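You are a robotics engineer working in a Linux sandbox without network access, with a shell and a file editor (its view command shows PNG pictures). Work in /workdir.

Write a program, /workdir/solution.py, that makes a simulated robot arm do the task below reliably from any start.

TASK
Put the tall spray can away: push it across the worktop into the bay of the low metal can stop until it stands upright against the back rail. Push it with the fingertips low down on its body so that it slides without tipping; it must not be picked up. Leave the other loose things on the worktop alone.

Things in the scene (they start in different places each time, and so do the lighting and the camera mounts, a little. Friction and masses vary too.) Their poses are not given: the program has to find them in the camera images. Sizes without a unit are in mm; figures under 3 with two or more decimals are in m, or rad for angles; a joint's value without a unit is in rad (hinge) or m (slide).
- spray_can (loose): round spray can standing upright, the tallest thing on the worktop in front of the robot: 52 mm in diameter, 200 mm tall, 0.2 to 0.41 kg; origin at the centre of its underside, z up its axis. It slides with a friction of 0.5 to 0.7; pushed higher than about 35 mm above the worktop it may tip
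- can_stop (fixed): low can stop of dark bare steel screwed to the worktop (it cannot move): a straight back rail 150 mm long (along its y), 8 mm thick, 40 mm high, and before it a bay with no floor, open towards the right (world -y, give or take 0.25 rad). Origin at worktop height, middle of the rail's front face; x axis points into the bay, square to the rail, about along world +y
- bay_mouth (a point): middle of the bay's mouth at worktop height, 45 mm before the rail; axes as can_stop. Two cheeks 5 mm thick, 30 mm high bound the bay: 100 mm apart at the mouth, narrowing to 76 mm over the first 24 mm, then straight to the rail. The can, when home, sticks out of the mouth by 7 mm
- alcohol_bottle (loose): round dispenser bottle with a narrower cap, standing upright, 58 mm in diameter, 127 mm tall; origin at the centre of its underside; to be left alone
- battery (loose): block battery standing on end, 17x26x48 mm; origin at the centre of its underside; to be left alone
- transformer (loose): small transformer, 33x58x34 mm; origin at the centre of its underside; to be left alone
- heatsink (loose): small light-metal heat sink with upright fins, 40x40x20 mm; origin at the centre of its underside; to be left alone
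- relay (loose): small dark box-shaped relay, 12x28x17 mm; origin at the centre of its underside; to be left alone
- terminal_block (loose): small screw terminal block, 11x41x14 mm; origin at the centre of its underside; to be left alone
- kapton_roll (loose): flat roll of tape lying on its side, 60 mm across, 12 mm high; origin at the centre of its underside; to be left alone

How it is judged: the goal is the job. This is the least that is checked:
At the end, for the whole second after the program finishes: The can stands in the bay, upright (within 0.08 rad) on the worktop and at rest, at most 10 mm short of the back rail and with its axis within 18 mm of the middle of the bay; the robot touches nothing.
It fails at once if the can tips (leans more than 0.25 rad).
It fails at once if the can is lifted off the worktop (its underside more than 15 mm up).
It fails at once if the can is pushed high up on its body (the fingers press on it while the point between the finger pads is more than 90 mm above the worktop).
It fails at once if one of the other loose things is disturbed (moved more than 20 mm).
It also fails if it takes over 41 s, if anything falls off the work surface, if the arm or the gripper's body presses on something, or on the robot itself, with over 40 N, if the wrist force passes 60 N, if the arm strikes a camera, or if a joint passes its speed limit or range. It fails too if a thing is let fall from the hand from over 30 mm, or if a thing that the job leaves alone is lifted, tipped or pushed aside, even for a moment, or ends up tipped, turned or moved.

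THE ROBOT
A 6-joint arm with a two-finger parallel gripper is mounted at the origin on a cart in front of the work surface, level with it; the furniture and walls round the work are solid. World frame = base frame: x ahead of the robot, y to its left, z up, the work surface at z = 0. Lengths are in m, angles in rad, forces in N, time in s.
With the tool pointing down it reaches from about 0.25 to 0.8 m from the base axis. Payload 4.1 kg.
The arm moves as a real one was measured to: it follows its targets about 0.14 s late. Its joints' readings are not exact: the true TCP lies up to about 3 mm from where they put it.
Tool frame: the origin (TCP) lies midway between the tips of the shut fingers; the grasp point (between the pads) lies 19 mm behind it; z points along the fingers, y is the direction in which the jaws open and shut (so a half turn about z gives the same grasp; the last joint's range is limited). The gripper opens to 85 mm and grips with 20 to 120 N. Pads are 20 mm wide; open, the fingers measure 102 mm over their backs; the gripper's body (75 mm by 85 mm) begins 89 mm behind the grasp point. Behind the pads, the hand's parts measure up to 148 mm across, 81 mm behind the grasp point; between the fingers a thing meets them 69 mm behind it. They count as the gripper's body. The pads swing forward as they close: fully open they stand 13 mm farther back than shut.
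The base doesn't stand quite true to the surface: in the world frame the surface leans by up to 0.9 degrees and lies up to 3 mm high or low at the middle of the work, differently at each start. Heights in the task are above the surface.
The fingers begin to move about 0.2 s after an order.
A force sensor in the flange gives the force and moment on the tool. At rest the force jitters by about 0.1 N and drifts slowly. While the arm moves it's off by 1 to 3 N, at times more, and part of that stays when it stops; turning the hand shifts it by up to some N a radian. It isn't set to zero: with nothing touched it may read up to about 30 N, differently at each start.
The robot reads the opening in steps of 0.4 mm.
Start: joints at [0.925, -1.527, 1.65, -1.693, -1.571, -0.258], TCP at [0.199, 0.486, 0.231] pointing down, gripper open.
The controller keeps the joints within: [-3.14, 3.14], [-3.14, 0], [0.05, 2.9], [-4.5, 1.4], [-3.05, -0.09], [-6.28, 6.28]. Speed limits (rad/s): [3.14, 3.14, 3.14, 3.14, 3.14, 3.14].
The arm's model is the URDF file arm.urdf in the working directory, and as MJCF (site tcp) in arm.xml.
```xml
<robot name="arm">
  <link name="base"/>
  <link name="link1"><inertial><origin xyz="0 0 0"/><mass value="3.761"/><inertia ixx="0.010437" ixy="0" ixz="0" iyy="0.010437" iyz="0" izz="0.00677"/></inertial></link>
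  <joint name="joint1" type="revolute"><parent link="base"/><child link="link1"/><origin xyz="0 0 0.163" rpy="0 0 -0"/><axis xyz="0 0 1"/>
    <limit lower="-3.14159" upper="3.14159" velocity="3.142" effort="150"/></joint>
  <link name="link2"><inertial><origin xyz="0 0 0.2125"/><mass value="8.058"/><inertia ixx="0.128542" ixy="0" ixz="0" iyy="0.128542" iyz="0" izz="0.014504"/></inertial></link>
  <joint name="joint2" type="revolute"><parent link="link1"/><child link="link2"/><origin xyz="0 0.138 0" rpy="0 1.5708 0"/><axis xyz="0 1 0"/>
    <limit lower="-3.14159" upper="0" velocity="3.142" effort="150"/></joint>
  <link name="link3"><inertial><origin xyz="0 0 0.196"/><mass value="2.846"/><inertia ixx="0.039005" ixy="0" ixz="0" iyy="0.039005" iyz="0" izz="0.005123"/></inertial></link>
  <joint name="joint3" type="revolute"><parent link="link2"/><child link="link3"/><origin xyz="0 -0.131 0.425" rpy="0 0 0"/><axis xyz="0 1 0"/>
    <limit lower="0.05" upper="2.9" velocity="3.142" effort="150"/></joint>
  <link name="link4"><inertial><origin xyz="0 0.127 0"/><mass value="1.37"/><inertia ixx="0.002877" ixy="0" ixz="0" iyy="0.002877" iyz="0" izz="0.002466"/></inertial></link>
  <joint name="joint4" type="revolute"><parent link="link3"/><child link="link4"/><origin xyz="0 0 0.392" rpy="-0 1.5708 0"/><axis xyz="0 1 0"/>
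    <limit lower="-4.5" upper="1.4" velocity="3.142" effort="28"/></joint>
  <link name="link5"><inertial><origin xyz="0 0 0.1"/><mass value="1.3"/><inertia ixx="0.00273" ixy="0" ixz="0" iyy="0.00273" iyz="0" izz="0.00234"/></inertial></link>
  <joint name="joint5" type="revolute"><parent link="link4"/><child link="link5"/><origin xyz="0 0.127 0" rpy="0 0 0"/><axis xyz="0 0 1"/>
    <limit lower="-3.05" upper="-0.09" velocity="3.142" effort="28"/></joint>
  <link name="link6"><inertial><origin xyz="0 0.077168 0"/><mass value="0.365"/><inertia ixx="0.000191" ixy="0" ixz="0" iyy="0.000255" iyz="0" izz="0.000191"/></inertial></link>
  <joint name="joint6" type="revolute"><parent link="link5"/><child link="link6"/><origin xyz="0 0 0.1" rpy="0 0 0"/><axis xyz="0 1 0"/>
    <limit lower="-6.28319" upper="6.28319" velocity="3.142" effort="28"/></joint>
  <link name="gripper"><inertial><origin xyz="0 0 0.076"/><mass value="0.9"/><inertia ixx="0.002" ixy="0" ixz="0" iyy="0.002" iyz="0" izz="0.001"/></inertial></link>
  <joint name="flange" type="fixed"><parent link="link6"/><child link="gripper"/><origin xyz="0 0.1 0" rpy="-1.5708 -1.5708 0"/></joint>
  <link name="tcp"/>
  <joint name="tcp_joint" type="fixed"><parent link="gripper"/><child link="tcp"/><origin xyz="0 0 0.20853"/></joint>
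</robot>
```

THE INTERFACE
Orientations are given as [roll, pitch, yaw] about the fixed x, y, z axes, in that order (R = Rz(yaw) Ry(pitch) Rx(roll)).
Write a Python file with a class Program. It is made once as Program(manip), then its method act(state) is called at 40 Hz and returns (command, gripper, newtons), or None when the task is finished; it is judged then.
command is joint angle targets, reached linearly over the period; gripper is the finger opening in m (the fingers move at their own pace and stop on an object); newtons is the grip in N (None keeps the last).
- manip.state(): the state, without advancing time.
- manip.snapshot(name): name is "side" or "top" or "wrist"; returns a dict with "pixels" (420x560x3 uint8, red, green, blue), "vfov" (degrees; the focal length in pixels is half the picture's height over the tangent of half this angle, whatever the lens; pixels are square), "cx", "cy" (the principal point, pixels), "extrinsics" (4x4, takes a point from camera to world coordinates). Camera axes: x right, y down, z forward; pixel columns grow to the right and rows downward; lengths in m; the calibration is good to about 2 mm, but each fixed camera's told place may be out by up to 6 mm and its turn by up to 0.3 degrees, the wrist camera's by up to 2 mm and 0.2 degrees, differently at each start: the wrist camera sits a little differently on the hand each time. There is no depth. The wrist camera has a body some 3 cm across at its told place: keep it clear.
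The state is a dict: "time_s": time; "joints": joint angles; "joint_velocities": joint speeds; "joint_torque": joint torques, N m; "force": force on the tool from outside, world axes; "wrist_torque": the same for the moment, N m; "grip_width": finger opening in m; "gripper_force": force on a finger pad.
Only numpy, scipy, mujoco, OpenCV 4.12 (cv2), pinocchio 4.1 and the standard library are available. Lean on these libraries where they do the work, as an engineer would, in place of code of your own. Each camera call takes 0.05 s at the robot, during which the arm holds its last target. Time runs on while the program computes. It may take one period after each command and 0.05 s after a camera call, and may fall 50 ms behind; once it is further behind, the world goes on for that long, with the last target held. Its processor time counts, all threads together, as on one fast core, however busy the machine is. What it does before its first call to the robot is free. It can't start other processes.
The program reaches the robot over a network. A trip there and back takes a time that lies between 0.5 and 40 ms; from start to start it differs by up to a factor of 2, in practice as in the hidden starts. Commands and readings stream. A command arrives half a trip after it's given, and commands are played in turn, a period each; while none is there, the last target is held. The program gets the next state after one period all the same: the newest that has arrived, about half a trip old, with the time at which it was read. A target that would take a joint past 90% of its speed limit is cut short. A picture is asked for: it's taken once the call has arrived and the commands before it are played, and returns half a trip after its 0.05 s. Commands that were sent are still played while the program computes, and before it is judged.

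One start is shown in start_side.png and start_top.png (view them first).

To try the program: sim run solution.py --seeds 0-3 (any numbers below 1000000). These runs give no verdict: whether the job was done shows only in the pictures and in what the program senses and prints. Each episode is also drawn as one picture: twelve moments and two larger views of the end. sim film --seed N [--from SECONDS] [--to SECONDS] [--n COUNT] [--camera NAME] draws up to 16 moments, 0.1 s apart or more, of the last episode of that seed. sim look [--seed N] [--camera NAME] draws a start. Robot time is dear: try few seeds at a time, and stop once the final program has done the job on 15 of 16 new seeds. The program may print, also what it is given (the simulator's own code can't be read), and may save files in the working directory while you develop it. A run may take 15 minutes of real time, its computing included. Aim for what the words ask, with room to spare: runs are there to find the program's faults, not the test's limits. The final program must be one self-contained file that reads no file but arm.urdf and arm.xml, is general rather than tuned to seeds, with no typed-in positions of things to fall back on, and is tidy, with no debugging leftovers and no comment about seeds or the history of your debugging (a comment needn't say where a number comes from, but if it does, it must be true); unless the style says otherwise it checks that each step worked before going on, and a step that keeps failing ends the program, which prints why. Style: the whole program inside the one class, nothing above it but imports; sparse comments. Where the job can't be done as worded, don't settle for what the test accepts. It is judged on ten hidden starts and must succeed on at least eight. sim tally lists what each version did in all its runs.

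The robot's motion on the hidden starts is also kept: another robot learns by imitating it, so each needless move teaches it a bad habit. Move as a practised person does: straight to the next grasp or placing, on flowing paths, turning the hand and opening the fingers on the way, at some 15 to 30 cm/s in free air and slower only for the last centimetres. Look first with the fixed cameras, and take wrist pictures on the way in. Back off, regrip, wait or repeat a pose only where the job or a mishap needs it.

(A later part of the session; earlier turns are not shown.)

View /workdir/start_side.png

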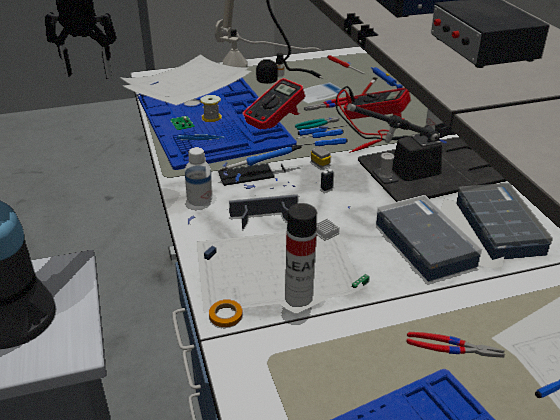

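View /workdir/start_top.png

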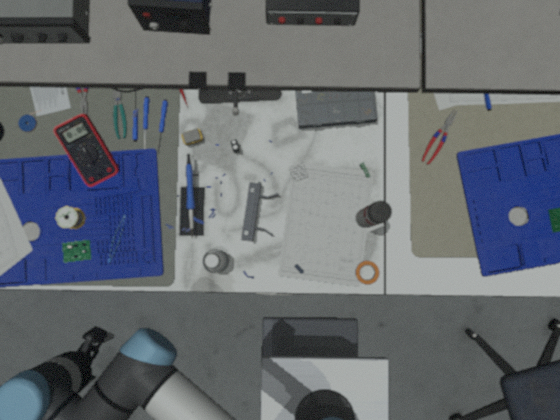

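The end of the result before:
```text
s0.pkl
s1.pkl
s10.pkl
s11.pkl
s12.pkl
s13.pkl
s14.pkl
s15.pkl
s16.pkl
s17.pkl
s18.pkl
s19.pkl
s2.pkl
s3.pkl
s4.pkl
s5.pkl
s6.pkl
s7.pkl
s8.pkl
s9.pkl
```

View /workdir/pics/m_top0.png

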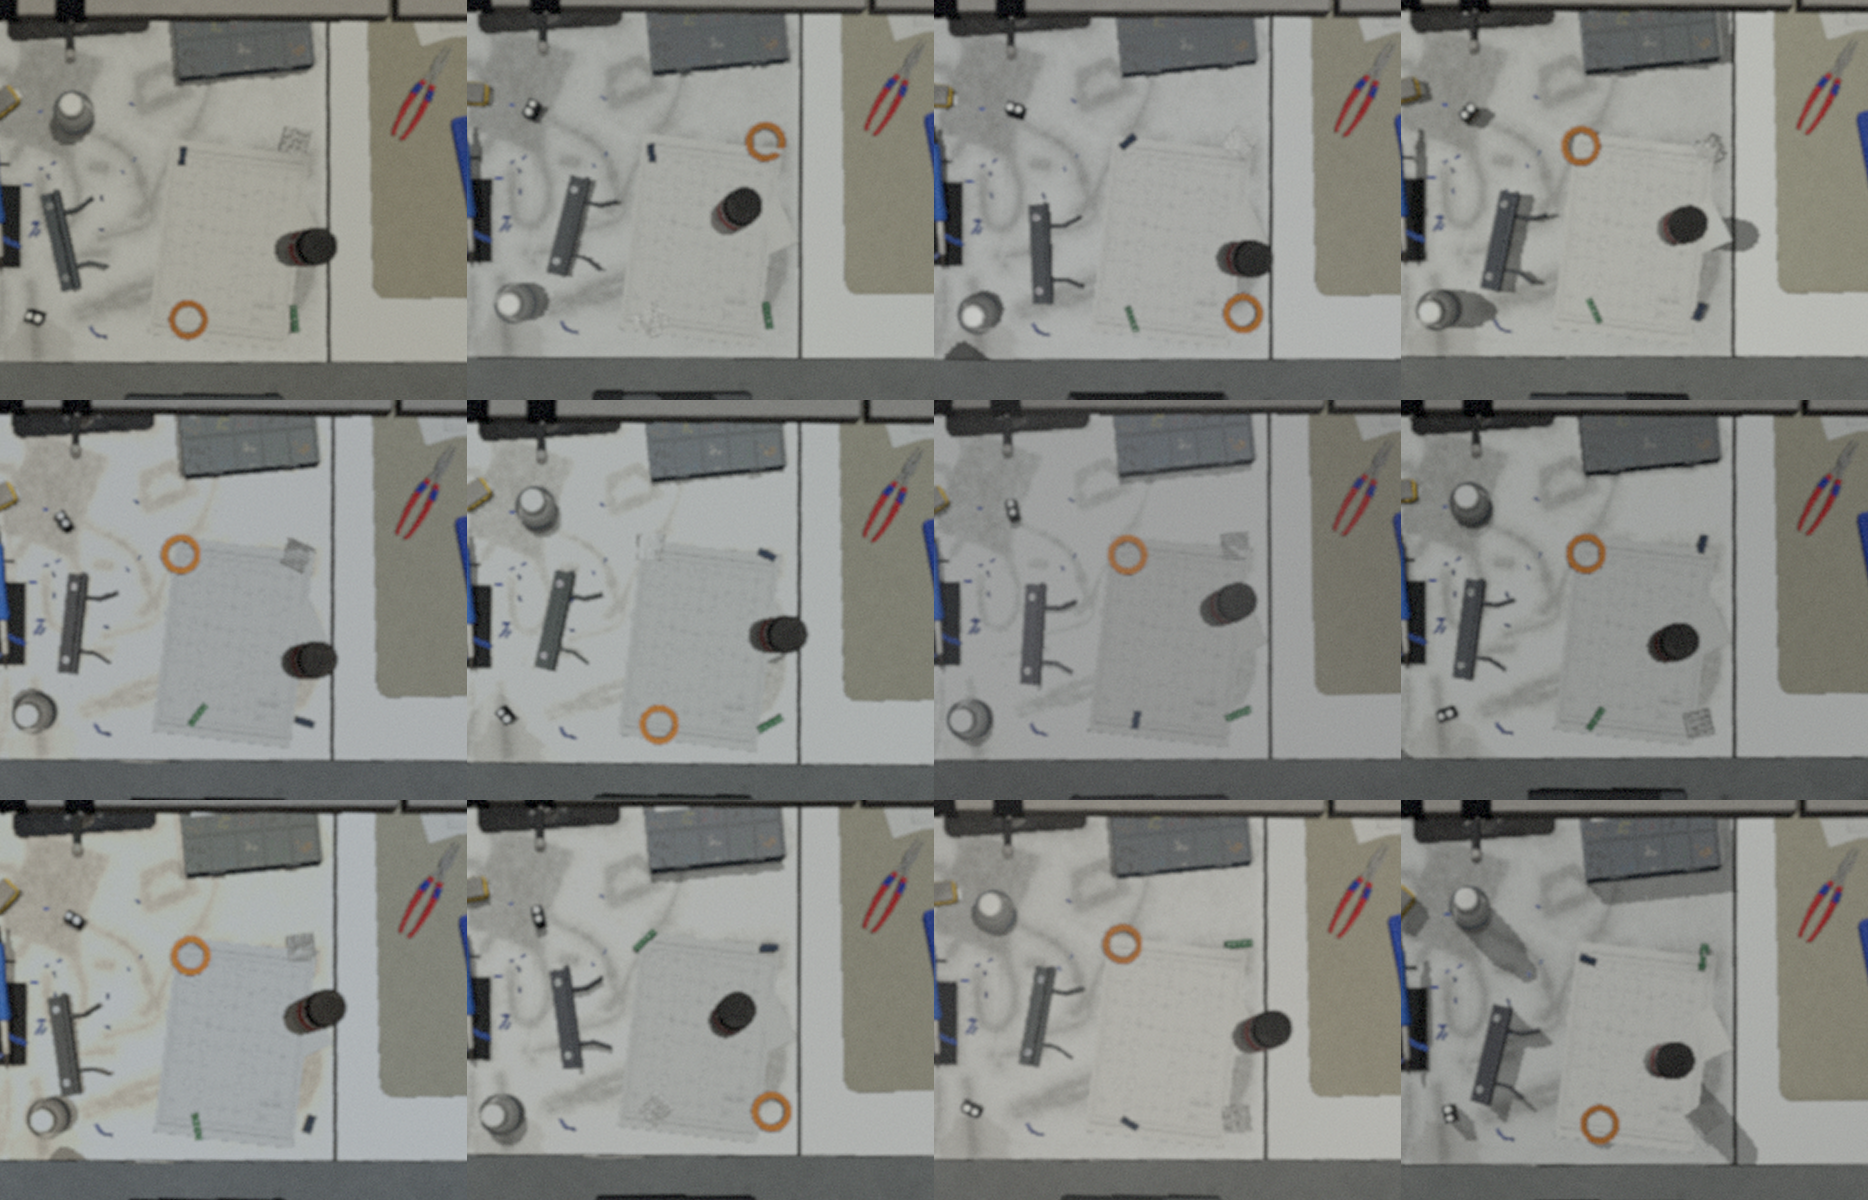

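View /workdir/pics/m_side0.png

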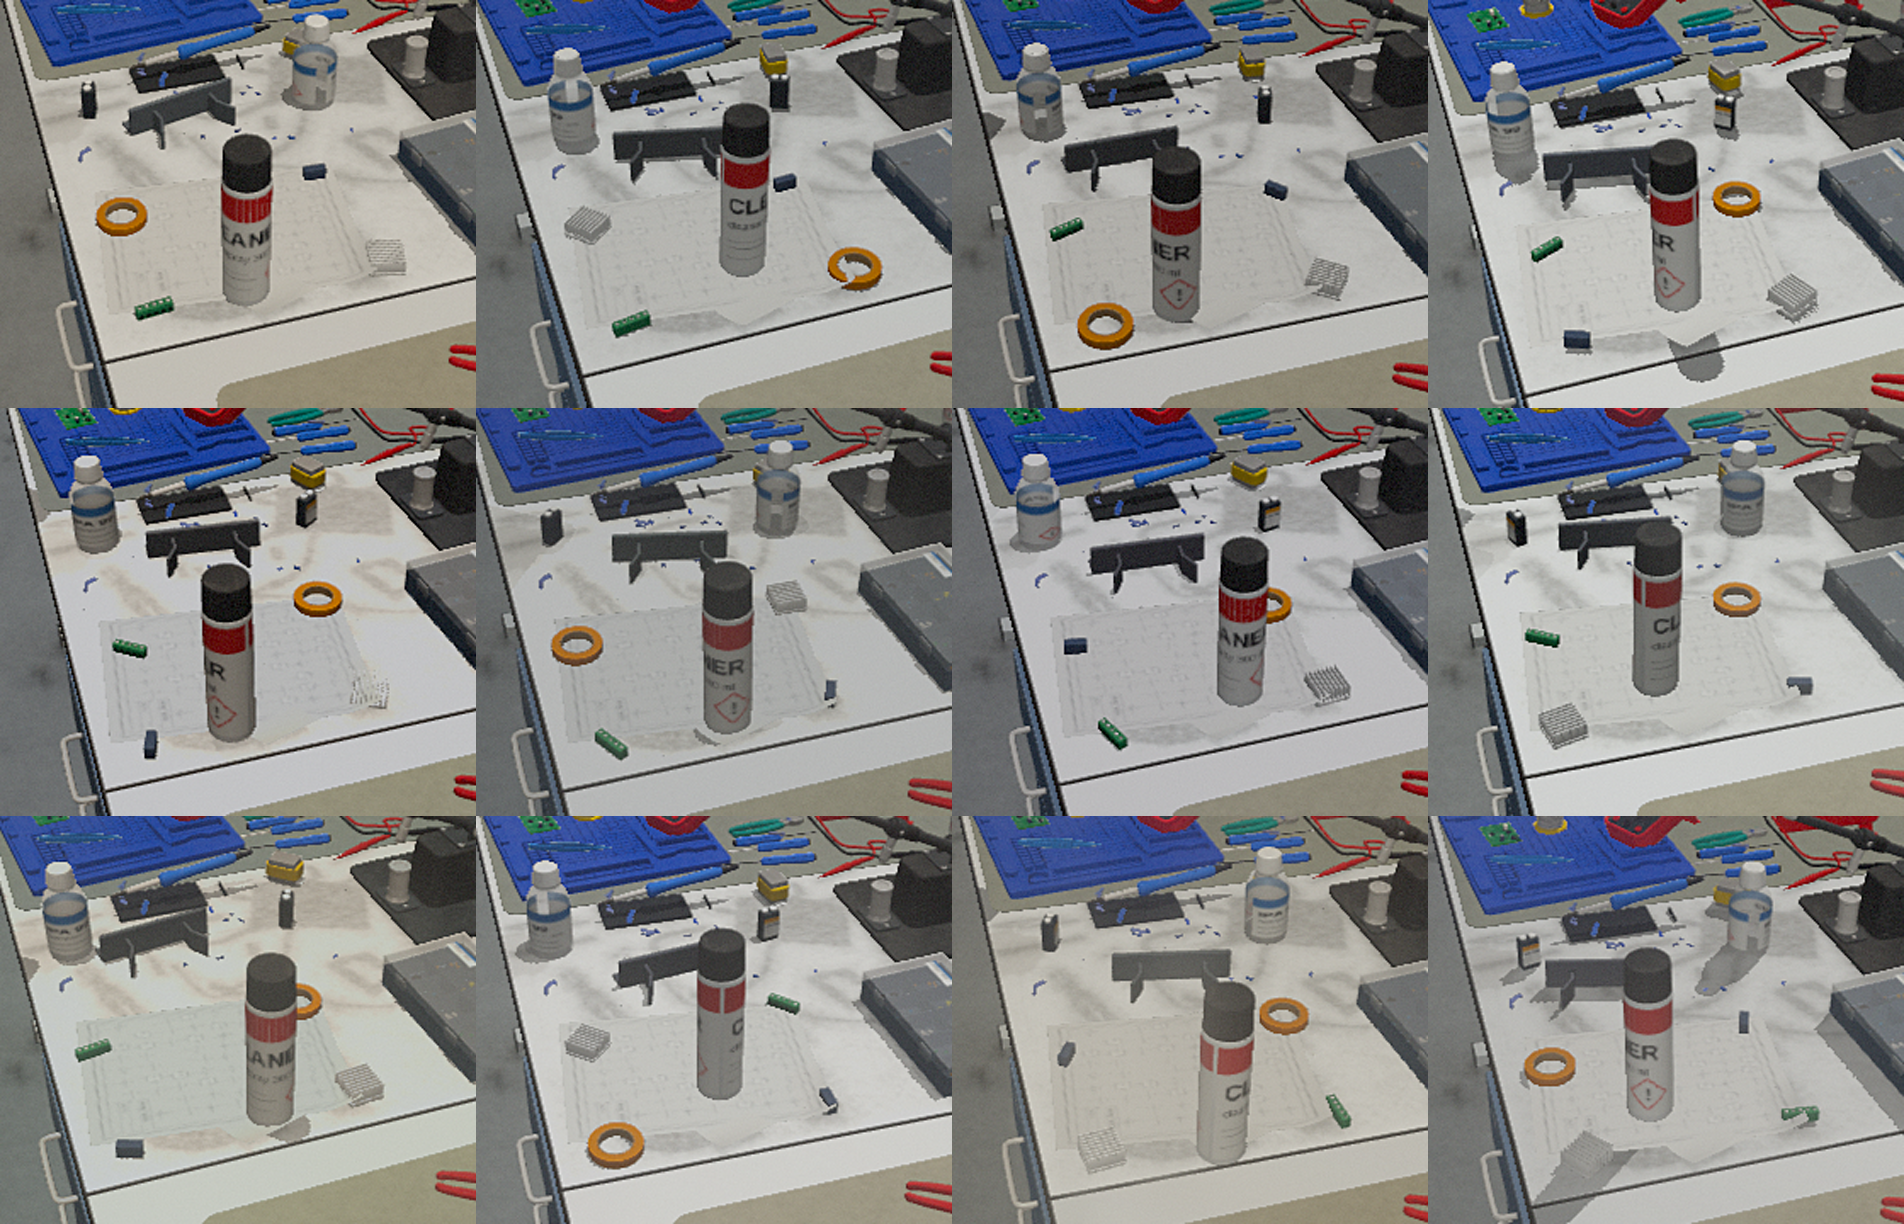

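```bash
cd /workdir; cat > dev/z.py <<'E'
import pickle,cv2,numpy as np,mujoco
np.set_printoptions(precision=4,suppress=True)
D=[pickle.load(open(f'data/s{i}.pkl','rb')) for i in range(20)]
m=mujoco.MjModel.from_xml_path('arm.xml');d=mujoco.MjData(m)
for k in D[:3]:
    d.qpos[:]=k['state']['joints'];mujoco.mj_kinematics(m,d)
    T=np.eye(4);T[:3,:3]=d.site_xmat[0].reshape(3,3);T[:3,3]=d.site_xpos[0]
    print(T,np.linalg.inv(T)@k['wrist']['extrinsics'],sep='\n')
a=[cv2.resize(D[i]['side']['pixels'][140:330,190:350],None,fx=4,fy=4,interpolation=cv2.INTER_CUBIC) for i in (0,4,11)]
b=[cv2.resize(D[i]['top']['pixels'][160:270,220:420],(640,352),interpolation=cv2.INTER_CUBIC) for i in (0,4,11)]
cv2.imwrite('pics/z.png',np.vstack([np.hstack(a),np.hstack(b)])[...,::-1])
E
python dev/z.py
```

View /workdir/pics/z.png

```text
[[ 0.3781  0.9257 -0.0001  0.1985]
 [ 0.9257 -0.3781 -0.0001  0.486 ]
 [-0.0001 -0.     -1.      0.2311]
 [ 0.      0.      0.      1.    ]]
[[ 0.0009 -0.9733 -0.2296  0.0686]
 [ 1.      0.0011 -0.0008 -0.0149]
 [ 0.001  -0.2296  0.9733 -0.189 ]
 [ 0.      0.      0.      1.    ]]
[[ 0.3781  0.9257 -0.0001  0.1985]
 [ 0.9257 -0.3781 -0.0001  0.486 ]
 [-0.0001 -0.     -1.      0.2311]
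 [ 0.      0.      0.      1.    ]]
[[ 0.0009 -0.9733 -0.2296  0.0686]
 [ 1.      0.0011 -0.0008 -0.0149]
 [ 0.001  -0.2296  0.9733 -0.189 ]
 [ 0.      0.      0.      1.    ]]
[[ 0.3781  0.9257 -0.0001  0.1985]
 [ 0.9257 -0.3781 -0.0001  0.486 ]
 [-0.0001 -0.     -1.      0.2311]
 [ 0.      0.      0.      1.    ]]
[[ 0.0009 -0.9733 -0.2296  0.0686]
 [ 1.      0.0011 -0.0008 -0.0149]
 [ 0.001  -0.2296  0.9733 -0.189 ]
 [ 0.      0.      0.      1.    ]]
```

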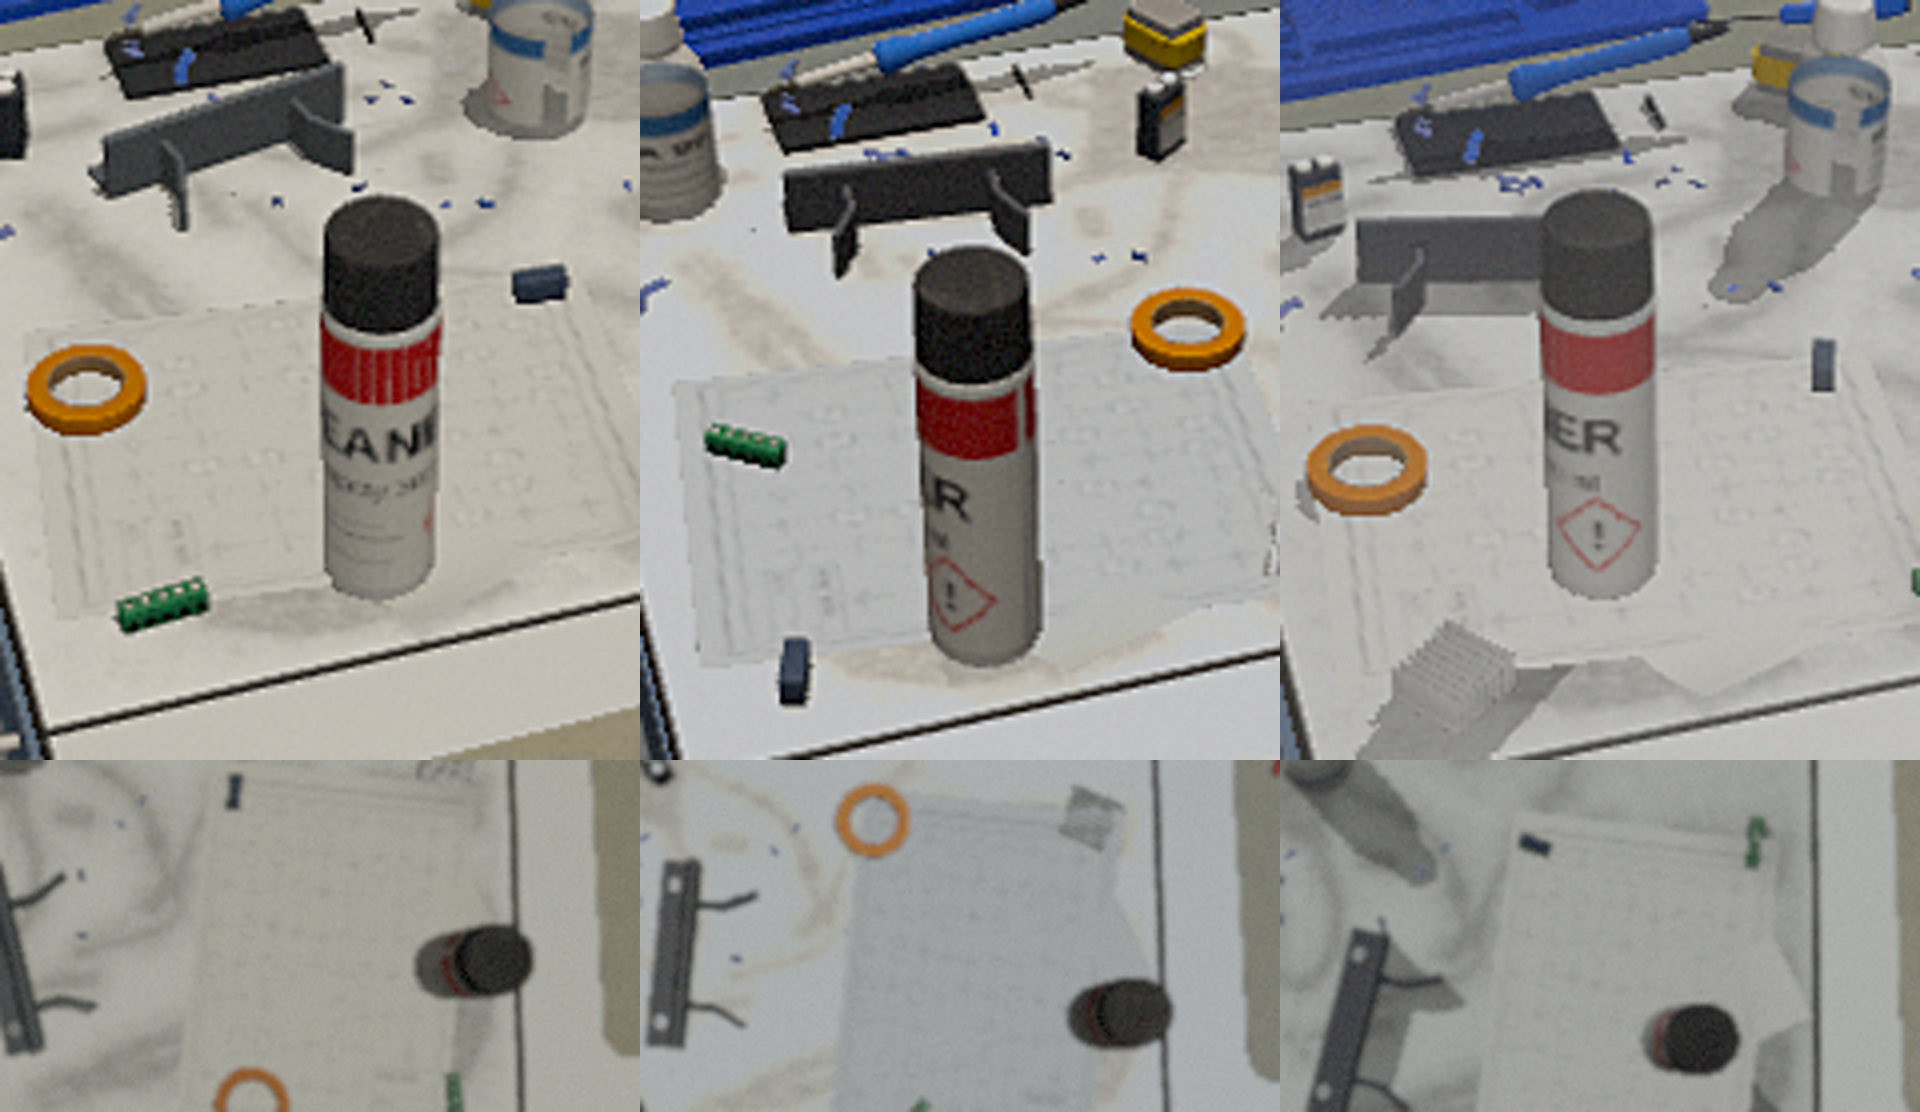

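```bash
cd /workdir; cat > solution.py <<'E'
import cv2
import mujoco
import numpy as np
from scipy.interpolate import BSpline
from scipy.ndimage import gaussian_filter1d, map_coordinates
from scipy.optimize import least_squares
from scipy.spatial.transform import Rotation


class Program:
    """Pushes the can home, cradled low down between two half-open fingertips.

    Things are posed as (x, y, z, yaw), the hand as (x, y, z, heading, tilt).
    """

    DT = 0.025
    CAN_R, CAN_H = 0.026, 0.200
    BAY_DEPTH = 0.045
    GAP = 0.030
    TILT = np.radians(35)
    REACH = 0.0285  # from the TCP forward to the axis of the cradled can
    Z_FIRST, Z_LAST = 0.020, 0.016
    STANDOFF = 0.012
    V_FREE, V_PUSH, V_TOUCH, V_SEAT = 0.28, 0.13, 0.035, 0.015
    SEAT_FORCE = 4.0

    class Failure(Exception):
        pass

    def __init__(self, manip):
        cv2.setNumThreads(1)
        self.manip = manip
        self.model = mujoco.MjModel.from_xml_path("arm.xml")
        self.data = mujoco.MjData(self.model)
        self.can_parts, self.stop_parts = self.shapes()
        self.steps = self.job()
        self.state = self.q = self.hand = None

    def act(self, state):
        self.state = state
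        if self.q is None:
            self.q = np.array(state["joints"], float)
        try:
            next(self.steps)
        except StopIteration:
            return None
        except self.Failure as why:
            print("Giving up:", why)
            return None
        return self.q.copy(), self.GAP, 40.0

    # Vision

    def shapes(self):
        def prism(outline, low, high):
            return np.array([(x, y, z) for z in (low, high) for x, y in outline])

        angles = np.linspace(0, 2 * np.pi, 32, endpoint=False)
        ring = np.c_[np.cos(angles), np.sin(angles)]
        can = [prism(self.CAN_R * ring, 0, 0.158), prism(0.025 * ring, 0.158, self.CAN_H)]
        stop = [prism([(x, y) for x in (0, back) for y in (-0.075, 0.075)], 0, high)
                for back, high in ((0.008, 0.040), (0.028, 0.004))]
        cheek = [(0, 0.038), (-0.021, 0.038), (-self.BAY_DEPTH, 0.050)]
        for side in (-1, 1):
            for ends in (cheek[:2], cheek[1:]):
                stop.append(prism([(x, side * (y + t)) for x, y in ends for t in (0, 0.005)], 0, 0.030))
        return can, stop

    def look(self, name):
        view = self.manip.snapshot(name)
        view["f"] = view["pixels"].shape[0] / 2 / np.tan(np.radians(view["vfov"]) / 2)
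        view["grey"] = np.log(cv2.cvtColor(view["pixels"], cv2.COLOR_RGB2GRAY).astype(np.float32) + 20)
        return view

    @staticmethod
    def project(view, points):
        frame = np.asarray(view["extrinsics"])
        p = (points - frame[:3, 3]) @ frame[:3, :3]
        return view["f"] * p[..., :2] / np.maximum(p[..., 2:], 0.01) + (view["cx"], view["cy"])

    @staticmethod
    def place(points, pose):
        c, s = np.cos(pose[3]), np.sin(pose[3])
        return points @ np.array([[c, s, 0], [-s, c, 0], [0, 0, 1]]) + pose[:3]

    @staticmethod
    def sample(image, pixels):
        return map_coordinates(image, [pixels[..., 1], pixels[..., 0]], order=1, mode="nearest")

    def plan_view(self, view, image, z, cell=0.002):
        """The image resampled on a level plane over the arm's reach, and the plane's points."""
        x, y = np.meshgrid(np.arange(0.25, 0.82, cell), np.arange(-0.45, 0.45, cell))
        grid = np.dstack([x, y, np.full_like(x, z)])
        pixels = self.project(view, grid).astype(np.float32)
        return cv2.remap(image, pixels, None, cv2.INTER_LINEAR, borderMode=cv2.BORDER_REPLICATE), grid

    def spot_can(self, top, side):
        """A dark cap at the can's height in both pictures, with a red band under it."""
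        def darkness(view, z):
            grey = view["grey"]
            return self.plan_view(view, cv2.blur(np.clip(np.percentile(grey[::4, ::4], 90) - grey, 0, 1), (15, 15)), z)

        r, g, b = cv2.split(side["pixels"].astype(np.float32))
        red = ((r > 1.6 * g) & (r > 1.6 * b) & (g - b < 0.15 * r) & (r > 50)).astype(np.float32)
        band, _ = self.plan_view(side, cv2.blur(red, (21, 15)), 0.12)
        cap, grid = darkness(top, self.CAN_H - 0.01)
        score = cap ** 2 * darkness(side, self.CAN_H - 0.02)[0] * band
        best = np.unravel_index(score.argmax(), score.shape)
        if score[best] < 0.05:
            raise self.Failure("no spray can in sight")
        return np.array([*grid[best][:2], 0, 0])

    def spot_stop(self, top, cell=0.002, half=48):
        plan, grid = self.plan_view(top, top["grey"], 0.015, cell)
        found = []
        for yaw in np.pi / 2 + np.linspace(-0.32, 0.32, 11):
            template = np.ones((half + 1, 2 * half + 1), np.float32)
            for part in self.stop_parts:
                corners = self.place(part, np.array([0, 0, 0, yaw]))[:, :2] / cell + (half, 0.6 * half)
                cv2.fillConvexPoly(template, cv2.convexHull(np.int32(corners * 16)), 0, cv2.LINE_8, 4)
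            match = cv2.matchTemplate(plan, cv2.GaussianBlur(template, (0, 0), 1), cv2.TM_CCOEFF_NORMED)
            _, score, _, (col, row) = cv2.minMaxLoc(match)
            found.append((score, *(grid[row, col, :2] + cell * np.array([half, 0.6 * half])), 0, yaw))
        score, *pose = max(found)
        if score < 0.5:
            raise self.Failure("no can stop in sight")
        return np.array(pose)

    def outline(self, view, parts, pose, hidden_by=()):
        """Visible silhouette points in the thing's frame, with their outward normals in the picture."""
        height, width = view["grey"].shape
        mask = np.zeros((height, width), np.uint8)
        points, normals = [], []
        for part in parts:
            pixels = self.project(view, self.place(part, pose))
            hull = cv2.convexHull(pixels.astype(np.float32), returnPoints=False)[:, 0]
            cv2.fillConvexPoly(mask, np.int32(pixels[hull] * 16), 1, cv2.LINE_8, 4)
            edge = pixels[np.roll(hull, -1)] - pixels[hull]
            length = np.linalg.norm(edge, axis=1)
            along = np.interp(np.arange(0, length.sum(), 3), np.r_[0, length.cumsum()], np.arange(len(hull) + 1))
            i, share = along.astype(int), along[:, None] % 1
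            points.append(part[hull[i]] * (1 - share) + part[np.roll(hull, -1)[i]] * share)
            normals.append(edge[i, ::-1] * (1, -1) / length[i, None])
        for solid in hidden_by:
            hull = cv2.convexHull(np.int32(self.project(view, solid)))
            cv2.fillConvexPoly(mask, hull, 1)
            cv2.polylines(mask, [hull], True, 1, 9)
        points, normals = np.vstack(points), np.vstack(normals)
        outside = self.project(view, self.place(points, pose)) + 2.5 * normals
        keep = np.all((outside > 4) & (outside < (width - 5, height - 5)), axis=1) & (self.sample(mask, outside) == 0)
        return points[keep], normals[keep]

    def fit(self, view, parts, pose, hidden_by=(), span=0.018):
        """Fits a thing's silhouette to dark-to-light edges; returns the pose and the share of edges matched."""
        points, normals = self.outline(view, parts, pose, hidden_by)
        if len(points) < 30:
            return pose, 0.0
        grey = cv2.GaussianBlur(view["grey"], (0, 0), 1.0)
        steps = np.linspace(-span, span, 15)
        shifts = np.array([(x, y, 0) for x in steps for y in steps])
        some = slice(None, None, 1 + len(points) // 100)
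        pixels = self.project(view, self.place(points[some], pose) + shifts[:, None])
        contrast = self.sample(grey, pixels + 2.5 * normals[some]) - self.sample(grey, pixels - 2.5 * normals[some])
        pose = pose + np.r_[shifts[np.clip(contrast, -0.2, 0.6).sum(axis=1).argmax()], 0]
        free = [0, 1, 3] if parts is self.stop_parts else [0, 1]
        for search in (4, 2):
            points, normals = self.outline(view, parts, pose, hidden_by)
            if len(points) < 30:
                return pose, 0.0
            pixels = self.project(view, self.place(points, pose))
            offsets = np.arange(-search - 0.5, search + 0.6, 0.25)
            profile = self.sample(view["grey"], pixels[:, None] + offsets[:, None] * normals[:, None])
            slope = gaussian_filter1d(np.exp(profile), 3, order=1, mode="nearest")
            edges = pixels + offsets[slope.argmax(axis=1), None] * normals
            strong = slope.max(axis=1) > 0.8

            def misfit(values):
                pose[free] = values
                return np.sum((self.project(view, self.place(points, pose)) - edges) * normals, axis=1)[strong]

            if strong.sum() < 20:
                return pose, 0.0
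            result = least_squares(misfit, pose[free], loss="soft_l1", f_scale=0.5, x_scale="jac", max_nfev=6)
            errors = misfit(result.x)
        return pose, np.sum(np.abs(errors) < 1.5) / len(points)

    def job(self):
        yield
E
cat > dev/t1.py <<'E'
import pickle,cv2,numpy as np,sys,time
sys.path.insert(0,'.')
from solution import Program
np.set_printoptions(precision=4,suppress=True,linewidth=200)
class M:
    def snapshot(s,n): return dict(s.d[n])
m=M();P=Program(m);ims=[]
def draw(P,v,items,k=3):
    im=cv2.resize(v['pixels'],None,fx=k,fy=k,interpolation=cv2.INTER_CUBIC)
    for parts,pose,hid in items:
        p,n=P.outline(v,parts,pose,hid)
        for u in P.project(v,P.place(p,pose)): cv2.circle(im,tuple(np.int32((u+.5)*k)),1,(0,255,0),-1)
    return im
if __name__=='__main__':
  for i in range(20):
    m.d=pickle.load(open(f'data/s{i}.pkl','rb'))
    t=time.process_time();top,side=P.look('top'),P.look('side')
    c0=P.spot_can(top,side);s0=P.spot_stop(top);t1=time.process_time()
    c,qc=P.fit(top,P.can_parts,c0);s,qs=P.fit(top,P.stop_parts,s0);t2=time.process_time()
    c2,qc2=P.fit(side,P.can_parts,c);hid=[P.place(np.vstack(P.can_parts),c2)];s2,qs2=P.fit(side,P.stop_parts,s,hid)
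    print(i,c[:2],(c0-c)[:2]*1e3,(c2-c)[:2].round(4)*1e3,'|',s,(s2-s)*1e3,np.round([qc,qs,qc2,qs2,t1-t,t2-t1],2))
    if i in(0,3,7,11):
        ims.append(np.vstack([draw(P,top,[(P.can_parts,c,()),(P.stop_parts,s,())])[450:800,690:1200],draw(P,side,[(P.can_parts,c2,()),(P.stop_parts,s2,hid)])[400:1000,560:1070]]))
  cv2.imwrite('pics/z.png',np.hstack(ims)[...,::-1])
E
python dev/t1.py
```

View /workdir/pics/z.png

```text
0 [ 0.4774 -0.0887] [ 0.6079 -7.3498] [  5.2 -14.4] | [0.491  0.2443 0.     1.7888] [  6.5546 -14.6253   0.      -3.5708] [1.   1.   0.82 0.93 0.11 0.03]
1 [ 0.5259 -0.0379] [-1.9163  1.8877] [-6.2 -2.3] | [0.5066 0.1769 0.     1.3132] [-5.8186  3.9339  0.      6.7917] [0.98 0.78 0.82 0.97 0.08 0.02]
2 [ 0.4589 -0.0973] [-0.9163 -4.6542] [ 1.  -4.6] | [0.47   0.1746 0.     1.6116] [ 1.6164 -8.1969  0.      5.0256] [0.83 1.   0.65 0.99 0.06 0.02]
3 [ 0.5033 -0.0559] [-1.2794  1.9368] [0.6 0.8] | [0.4858 0.1856 0.     1.3688] [-1.7163  7.6969  0.      2.8528] [0.81 0.97 0.85 0.97 0.06 0.03]
4 [ 0.4561 -0.0959] [-2.1172 -2.1214] [-0.5 -2.3] | [0.5131 0.2256 0.     1.462 ] [-1.4362  5.8489  0.     -2.7928] [0.98 1.   0.9  0.99 0.07 0.02]
5 [ 0.4943 -0.0949] [ 1.7412 -3.1299] [ 6.2 -1.2] | [0.5167 0.2029 0.     1.3535] [ 2.3734 -1.8635  0.     -1.2793] [0.95 0.99 0.86 1.   0.07 0.02]
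6 [ 0.5342 -0.0754] [-0.1591  9.3598] [ 6.2 11.5] | [0.4974 0.1864 0.     1.5072] [ 6.8667 10.8626  0.     -7.9   ] [0.98 0.99 0.95 1.   0.07 0.02]
7 [ 0.4811 -0.0419] [0.8794 1.9283] [-4.8  3.5] | [0.5042 0.2326 0.     1.4343] [-4.8434  5.7095  0.      7.6652] [1.   1.   0.91 1.   0.06 0.02]
8 [ 0.523  -0.1008] [ 1.0026 -7.1693] [ 3.3 -4.3] | [0.4844 0.2369 0.     1.7107] [  1.7989 -10.9294   0.     -29.2869] [1.   0.92 0.81 0.91 0.07 0.03]
9 [ 0.5197 -0.0314] [-5.7355  1.4235] [-12.4  -3.7] | [0.5234 0.1866 0.     1.7034] [-12.1008  -1.0272   0.      -7.0471] [0.82 0.99 0.98 1.   0.07 0.02]
10 [ 0.4978 -0.1203] [6.1708 2.2676] [-1.6  3.4] | [0.5232 0.1805 0.     1.3974] [ -0.7301  10.3486   0.     -17.9181] [0.98 0.99 0.95 1.   0.07 0.02]
11 [ 0.4545 -0.0351] [3.4913 3.0853] [10.8  0.5] | [0.4642 0.1994 0.     1.3397] [8.2072 3.1906 0.     6.5206] [0.84 0.98 0.87 0.98 0.06 0.02]
12 [ 0.4782 -0.1064] [-2.1524 -1.6186] [-3.  -3.8] | [0.4808 0.2412 0.     1.4071] [-8.2097 -3.8197  0.     17.688 ] [0.81 1.   0.87 1.   0.07 0.03]
13 [ 0.4639 -0.031 ] [-1.9028  0.9688] [-3.9  1.3] | [0.5212 0.2315 0.     1.45  ] [-6.1641  0.7704  0.     -7.3884] [0.96 0.99 0.91 1.   0.08 0.03]
14 [ 0.5109 -0.0454] [-0.9248 -6.6338] [-0.9 -9.6] | [0.4779 0.1927 0.     1.528 ] [ -2.4152 -13.837    0.      -3.8429] [1.   1.   0.88 0.98 0.08 0.03]
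15 [ 0.4676 -0.0952] [ 0.4323 -6.7511] [ 7.7 15.2] | [0.5088 0.1767 0.     1.5062] [ 1.6012 -9.5698  0.      2.9135] [0.98 0.98 0.82 1.   0.08 0.03]
16 [ 0.5016 -0.1381] [4.3594 4.0748] [6.5 2.4] | [0.4952 0.1909 0.     1.4926] [5.3182 2.265  0.     0.6602] [0.8  1.   0.97 1.   0.08 0.03]
17 [ 0.4978 -0.1235] [ -1.842  -10.5294] [ -4.9 -16.3] | [0.5056 0.2297 0.     1.3424] [-1.5899 -7.61    0.     -3.4902] [1.   0.99 0.87 0.98 0.08 0.03]
18 [ 0.5338 -0.0728] [-1.7695  4.7773] [-1.5  3.8] | [0.4917 0.2227 0.     1.3587] [-3.8714  6.2606  0.     17.6165] [1.   0.98 0.99 0.98 0.07 0.02]
19 [ 0.4846 -0.0554] [-0.5687 -6.5696] [-2.9 -5.7] | [0.4939 0.2422 0.     1.3558] [-3.1517 -6.5407  0.      6.7182] [1.   1.   0.82 0.99 0.06 0.02]
```

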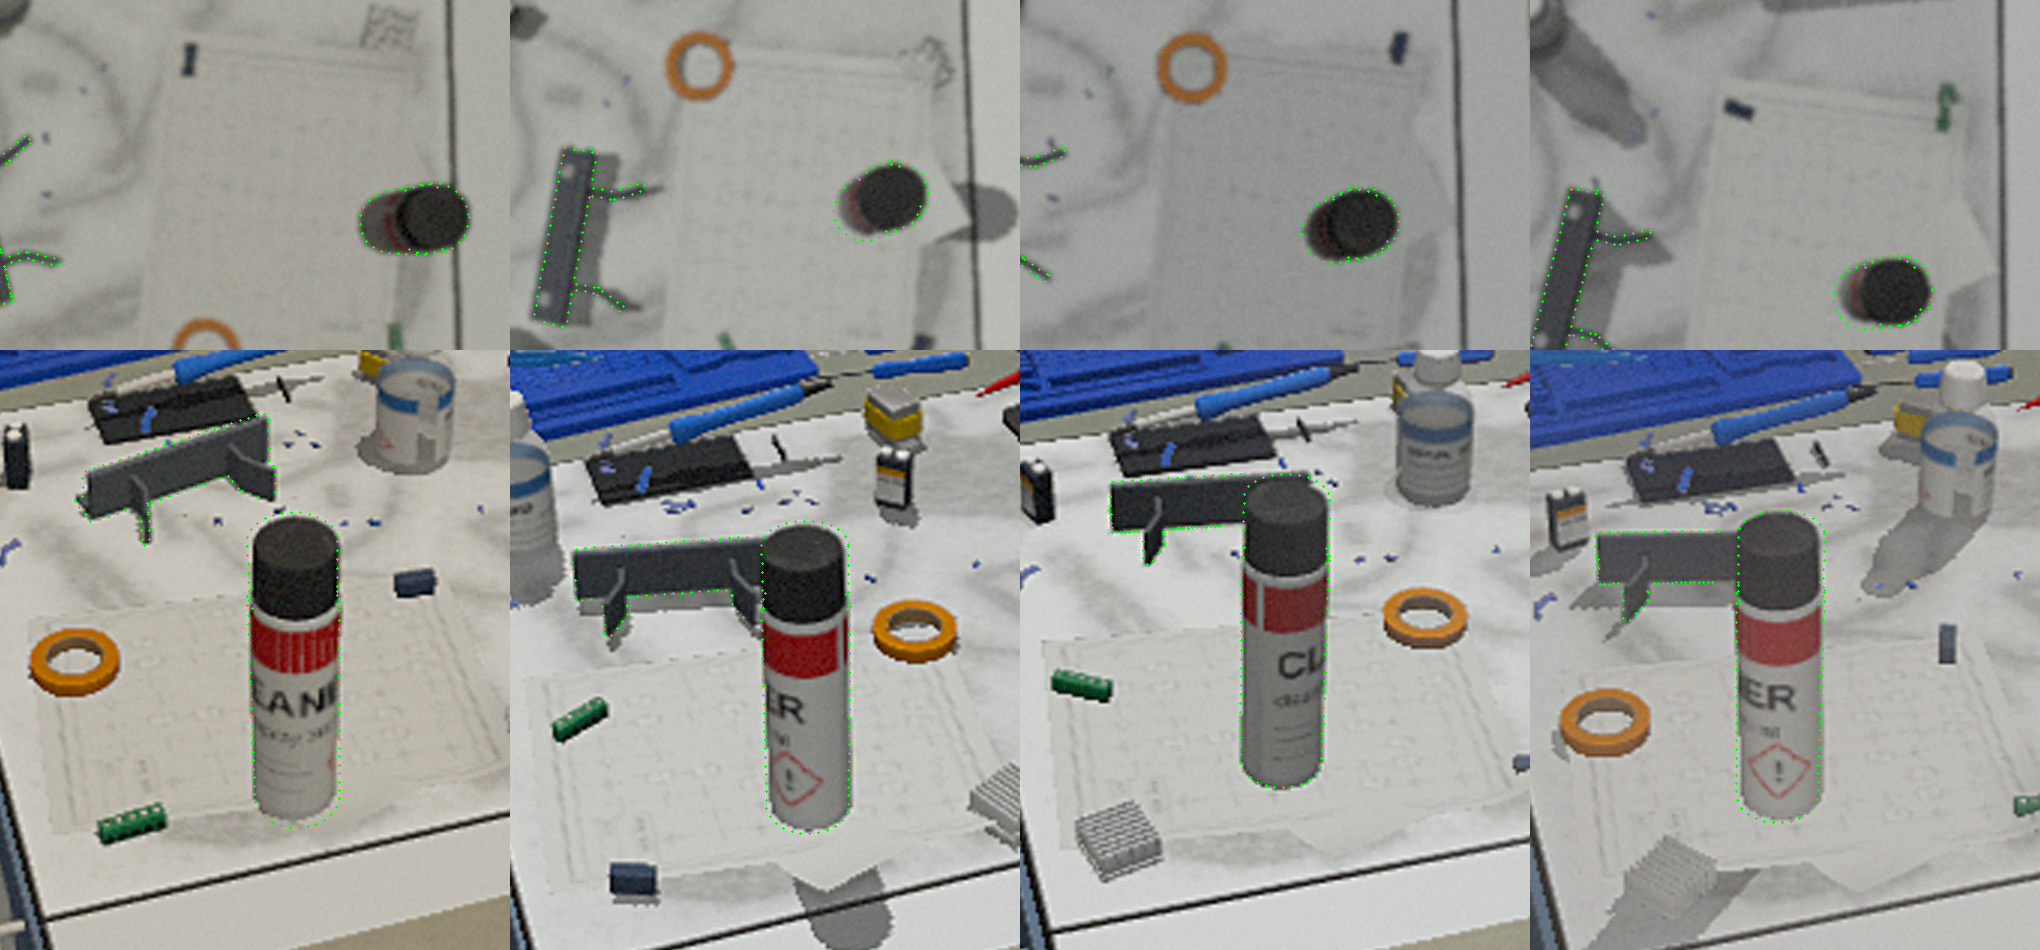

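```bash
cd /workdir; python - <<'E'
s=open('solution.py').read()
s=s.replace("prism(0.025 * ring","prism(0.024 * ring")
s=s[:s.index("    def job(self):")]+'''    # Motion

    def tool_frame(self, q):
        self.data.qpos[:] = q
        mujoco.mj_kinematics(self.model, self.data)
        return self.data.site_xpos[0].copy(), self.data.site_xmat[0].reshape(3, 3).copy()

    def hand_at(self, q):
        position, turn = self.tool_frame(q)
        return np.r_[position, np.arctan2(turn[1, 1], turn[0, 1]) + np.pi / 2, np.arcsin(turn[2, 0])]

    def command(self, hand):
        goal = Rotation.from_euler("ZYX", [hand[3], -hand[4], np.pi])
        q, jacobian = self.q.copy(), np.zeros((6, 6))
        for _ in range(3):
            position, turn = self.tool_frame(q)
            error = np.r_[hand[:3] - position, (goal * Rotation.from_matrix(turn.T)).as_rotvec()]
            mujoco.mj_comPos(self.model, self.data)
            mujoco.mj_jacSite(self.model, self.data, jacobian[:3], jacobian[3:], 0)
            q += np.linalg.solve(jacobian, error)
        low, high = self.model.jnt_range.T
        if np.abs(q - self.q).max() > 2.5 * self.DT or np.any(q < low) or np.any(q > high):
            raise self.Failure("the arm cannot follow the path")
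        self.q, self.hand = q, np.array(hand)

    @staticmethod
    def curve(controls, count=300):
        degree = min(3, len(controls) - 1)
        knots = np.r_[[0] * degree, np.linspace(0, 1, len(controls) - degree + 1), [1] * degree]
        return BSpline(knots, np.array(controls), degree)(np.linspace(0, 1, count))

    def timed(self, path, limit, first, last, accel):
        """Samples a path once a period, within speed limits and easing from the first speed to the last."""
        steps = np.diff(path[:, :3], axis=0)
        lengths = np.linalg.norm(steps, axis=1)
        s = np.r_[0, lengths.cumsum()]
        bend = np.linalg.norm(np.diff(steps / lengths[:, None], axis=0), axis=1) / lengths[1:]
        caps = np.minimum(limit, np.r_[first, np.sqrt(1.5 * accel / (bend + 1e-6)), last])
        speed = np.sqrt(np.min(caps ** 2 + 2 * accel * np.abs(s[:, None] - s), axis=1))
        t = np.r_[0, np.cumsum(2 * lengths / (speed[1:] + speed[:-1]))]
        ticks = np.linspace(0, t[-1], int(np.ceil(t[-1] / self.DT)) + 1)[1:]
        return np.column_stack([np.interp(ticks, t, column) for column in path.T])

    @staticmethod
    def ease(share):
        share = np.clip(share, 0, 1)
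        return share * share * (3 - 2 * share)

    @staticmethod
    def ahead(heading):
        return np.array([np.cos(heading), np.sin(heading)])

    def push_path(self, can, stop):
        """Hand poses from just behind the can to just past its seat, entering the bay along its axis."""
        axis = self.ahead(stop[3])
        home = stop[:2] - self.CAN_R * axis
        lead = min(0.09, 0.4 * np.linalg.norm(home - can[:2]))
        track = self.curve([can[:2], home - lead * axis, home - 0.3 * lead * axis, home])
        tangent = np.gradient(track, axis=0)
        heading = np.arctan2(tangent[:, 1], tangent[:, 0])
        before = np.linspace(-self.STANDOFF, 0, 20, endpoint=False)[:, None] * self.ahead(heading[0])
        beyond = np.linspace(0, 0.015, 21)[1:, None] * axis
        track = np.vstack([can[:2] + before, track, home + beyond])
        heading = np.pad(heading, 20, mode="edge")
        s = np.r_[0, np.linalg.norm(np.diff(track, axis=0), axis=1).cumsum()]
        # Sinking a little on the way keeps the pads from lifting the can's heel on a falling worktop.
        z = self.Z_LAST + self.SINK * (s[-1] - s)
        path = np.c_[track - self.REACH * self.ahead(heading).T, z, heading, np.full_like(s, self.TILT)]
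        limit = np.where(s < self.STANDOFF + 0.006, self.V_TOUCH, self.V_PUSH)
        return path, np.where(s > s[-1] - 0.025, self.V_SEAT, limit)

    def approach_path(self, can, goal):
        """Over the top of the can and down behind it."""
        start, back = self.hand[:3], -self.ahead(goal[3])
        above = self.CAN_H + 0.05
        toward = start[:2] - can[:2]
        near = can[:2] + 0.10 * toward / np.linalg.norm(toward)
        points = self.curve([start, np.r_[(start[:2] + near) / 2, above], np.r_[near, above],
                             np.r_[goal[:2] + 0.055 * back, above + 0.015], np.r_[goal[:2] + 0.045 * back, 0.11],
                             np.r_[goal[:2] + 0.02 * back, goal[2]], goal[:3]])
        s = np.r_[0, np.linalg.norm(np.diff(points, axis=0), axis=1).cumsum()]
        turned = self.ease(s / (s[-1] - 0.2))[:, None]
        return np.c_[points, self.hand[3:] + turned * (goal[3:] - self.hand[3:])]

    # The job

    def job(self):
        self.hand = self.hand_at(self.q)
        self.hand[3] = (self.hand[3] + np.pi / 2) % (2 * np.pi) - np.pi / 2
        top, side = self.look("top"), self.look("side")
        can, _ = self.fit(top, self.can_parts, self.spot_can(top, side))
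        stop, _ = self.fit(top, self.stop_parts, self.spot_stop(top))
        print(can, stop)
        yield
        goal = self.push_path(can, stop)[0][0]
        moves = self.timed(self.approach_path(can, goal), self.V_FREE, 0, self.V_TOUCH, 0.6)
        for i, hand in enumerate(moves):
            self.command(hand)
            yield
            if i > 30 and i % 12 == 0:
                self.look("wrist")
'''
s=s.replace("Z_FIRST, Z_LAST = 0.020, 0.016","Z_LAST, SINK = 0.016, 0.014")
open('solution.py','w').write(s)
E
cat > dev/wrap.py <<'E'
import pickle,time,numpy as np,importlib.util
sp=importlib.util.spec_from_file_location('sol','/workdir/solution.py');sol=importlib.util.module_from_spec(sp);sp.loader.exec_module(sol)
np.set_printoptions(precision=4,suppress=True,linewidth=200)
class Program:
    def __init__(s,m):
        s.m=m;s.log=[];s.pics=[];s.p=sol.Program(s)
    def state(s): return s.m.state()
    def snapshot(s,n):
        v=s.m.snapshot(n);s.pics.append((n,len(s.log),dict(v)));return v
    def act(s,st):
        t=time.process_time();r=s.p.act(st)
        s.log.append((st,s.p.hand.copy(),s.p.q.copy(),time.process_time()-t))
        if r is None: pickle.dump((s.log,s.pics),open('/workdir/data/run_%d.pkl'%int(time.time()*1000),'wb'))
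        return r
E
cat > dev/t2.py <<'E'
import sys;sys.path.insert(0,'dev')
from t1 import *
from scipy.spatial.transform import Rotation
# hand as point cloud in tool frame
def box(x,y,z0,z1): return np.array([(a,b,c) for a in np.linspace(-x,x,3) for b in np.linspace(-y,y,7) for c in np.linspace(z0,z1,5)])
H=np.vstack([box(.011,.03,-.04,0),box(.02,.07,-.11,-.05),box(.04,.043,-.3,-.108),box(.017,.017,-.017,.017)+[.0686,-.015,-.189]])
for i in range(20):
    m.d=pickle.load(open(f'data/s{i}.pkl','rb'))
    top,side=P.look('top'),P.look('side')
    c,_=P.fit(top,P.can_parts,P.spot_can(top,side));s,_=P.fit(top,P.stop_parts,P.spot_stop(top))
    P.q=m.d['state']['joints'].copy();P.hand=P.hand_at(P.q);P.hand[3]=(P.hand[3]+np.pi/2)%(2*np.pi)-np.pi/2
    path,lim=P.push_path(c,s);A=P.timed(P.approach_path(c,path[0]),P.V_FREE,0,P.V_TOUCH,.6);B=P.timed(path,lim,P.V_TOUCH,P.V_SEAT,.25)
    cl=[];Q=[]
    for h in A:
        P.command(h);Q.append(P.q);p,R=P.tool_frame(P.q);W=H@R.T+p
        cl.append(np.hypot(np.maximum(np.linalg.norm(W[:,:2]-c[:2],axis=1)-.026,0),np.maximum(W[:,2]-.2,0)).min())
    for h in B: P.command(h);Q.append(P.q)
    cl=np.array(cl);print(i,len(A)/40,len(B)/40,cl[A[:,2]>.1].min().round(3),cl[A[:,2]>.04].min().round(3),cl[-1].round(3),path[0,3].round(2),s[3].round(2),np.abs(np.diff(Q,axis=0)).max(0)*40)
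print(np.c_[A[1:],np.linalg.norm(np.diff(A[:,:3],axis=0),axis=1)*40,cl[1:]][::6]);print(c,Q[0],Q[len(A)],Q[-1])
E
python dev/t2.py
```

```text
0 3.8 4.75 0.044 0.027 0.005 1.4 1.79 [1.1306 0.5742 0.5166 0.7653 0.4168 1.2605]
1 3.75 3.9 0.044 0.027 0.005 1.95 1.31 [1.0001 0.692  0.8313 0.7136 0.4052 1.4377]
2 3.8 4.275 0.044 0.027 0.005 1.47 1.61 [1.1762 0.6059 0.5454 0.7566 0.4146 1.3517]
3 3.775 4.1 0.044 0.027 0.005 1.87 1.37 [1.0454 0.675  0.7636 0.6907 0.4039 1.4414]
4 3.775 4.675 0.044 0.027 0.005 1.36 1.46 [1.1918 0.5798 0.5108 0.7882 0.4236 1.3055]
5 3.85 4.5 0.044 0.027 0.005 1.58 1.35 [1.0896 0.6216 0.639  0.7181 0.399  1.3168]
6 3.875 4.25 0.044 0.027 0.005 1.86 1.51 [0.9991 0.6826 0.8354 0.6825 0.3844 1.3668]
7 3.675 4.325 0.044 0.027 0.005 1.53 1.43 [1.1026 0.5798 0.532  0.7578 0.4377 1.3176]
8 3.925 4.775 0.044 0.027 0.005 1.67 1.71 [1.0297 0.6408 0.7303 0.6929 0.3822 1.2908]
9 3.675 3.9 0.044 0.027 0.005 1.43 1.7 [1.0249 0.535  0.5062 0.7686 0.4373 1.1687]
10 3.95 4.525 0.044 0.027 0.005 1.54 1.4 [1.0843 0.6206 0.6514 0.7097 0.3833 1.2806]
11 3.625 4.025 0.044 0.027 0.005 1.69 1.34 [1.1532 0.6281 0.5787 0.7424 0.4441 1.4817]
12 3.875 4.875 0.044 0.027 0.005 1.64 1.41 [1.1216 0.6441 0.6648 0.711  0.3933 1.3821]
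13 3.575 4.25 0.044 0.027 0.005 1.29 1.45 [1.1606 0.5114 0.5115 0.8634 0.4692 1.2326]
14 3.75 4.075 0.044 0.027 0.005 1.86 1.53 [1.0298 0.6685 0.7582 0.6913 0.4091 1.4229]
15 3.8 4.3 0.044 0.027 0.005 1.36 1.51 [1.1584 0.5732 0.5056 0.7787 0.4182 1.269 ]
16 4.025 4.7 0.044 0.027 0.005 1.64 1.49 [1.0759 0.6506 0.7338 0.6906 0.3674 1.3175]
17 3.95 4.925 0.044 0.027 0.005 1.65 1.34 [1.0862 0.6489 0.7131 0.6989 0.3788 1.3371]
18 3.875 4.55 0.044 0.027 0.005 1.92 1.36 [0.9952 0.6947 0.8643 0.6802 0.3835 1.3941]
19 3.725 4.5 0.044 0.027 0.005 1.65 1.36 [1.0937 0.6212 0.6178 0.7252 0.4221 1.378 ]
[[ 0.1998  0.4836  0.2313  1.1831 -0.      0.0553  0.5256]
 [ 0.2042  0.4753  0.232   1.1835  0.0005  0.0995  0.5165]
 [ 0.2156  0.4537  0.2338  1.1867  0.0046  0.2045  0.4927]
 [ 0.2329  0.4207  0.2363  1.1973  0.0184  0.277   0.4564]
 [ 0.2524  0.3838  0.2389  1.2164  0.0432  0.2788  0.4158]
 [ 0.2718  0.3469  0.2414  1.2422  0.0766  0.2788  0.3754]
 [ 0.2912  0.3099  0.2436  1.2735  0.117   0.2788  0.3351]
 [ 0.3106  0.2728  0.2456  1.309   0.163   0.2788  0.2952]
 [ 0.3298  0.2358  0.2473  1.3477  0.2131  0.2788  0.2559]
 [ 0.3489  0.1986  0.2487  1.3883  0.2657  0.2788  0.2174]
 [ 0.3678  0.1613  0.2499  1.4299  0.3195  0.2788  0.1805]
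 [ 0.3864  0.1238  0.2509  1.4711  0.3729  0.2788  0.146 ]
 [ 0.4044  0.0861  0.2518  1.5108  0.4244  0.2788  0.1164]
 [ 0.4217  0.048   0.2528  1.548   0.4725  0.2788  0.0882]
 [ 0.438   0.0096  0.254   1.5814  0.5158  0.2788  0.0591]
 [ 0.4532 -0.0294  0.2547  1.6099  0.5527  0.2788  0.049 ]
 [ 0.4673 -0.0687  0.2532  1.6324  0.5818  0.2788  0.0471]
 [ 0.4796 -0.1068  0.2444  1.6475  0.6013  0.2585  0.0501]
 [ 0.4872 -0.1312  0.2236  1.6539  0.6096  0.2216  0.0494]
 [ 0.4912 -0.1422  0.1865  1.6549  0.6109  0.2788  0.0506]
 [ 0.492  -0.1417  0.1448  1.6549  0.6109  0.2788  0.0501]
 [ 0.4915 -0.1358  0.1034  1.6549  0.6109  0.2788  0.0442]
 [ 0.4908 -0.1266  0.063   1.6549  0.6109  0.2654  0.035 ]
 [ 0.4897 -0.1146  0.0334  1.6549  0.6109  0.1761  0.023 ]
 [ 0.4886 -0.1014  0.0209  1.6549  0.6109  0.0866  0.0097]]
[ 0.4849 -0.0569  0.      0.    ] [ 0.9224 -1.5293  1.6517 -1.6931 -1.5708 -0.2606] [-0.7331 -1.1926  1.85   -1.7561 -1.1675 -2.4862] [-0.2348 -1.3647  2.2722 -2.4644 -0.9601 -1.595 ]
```

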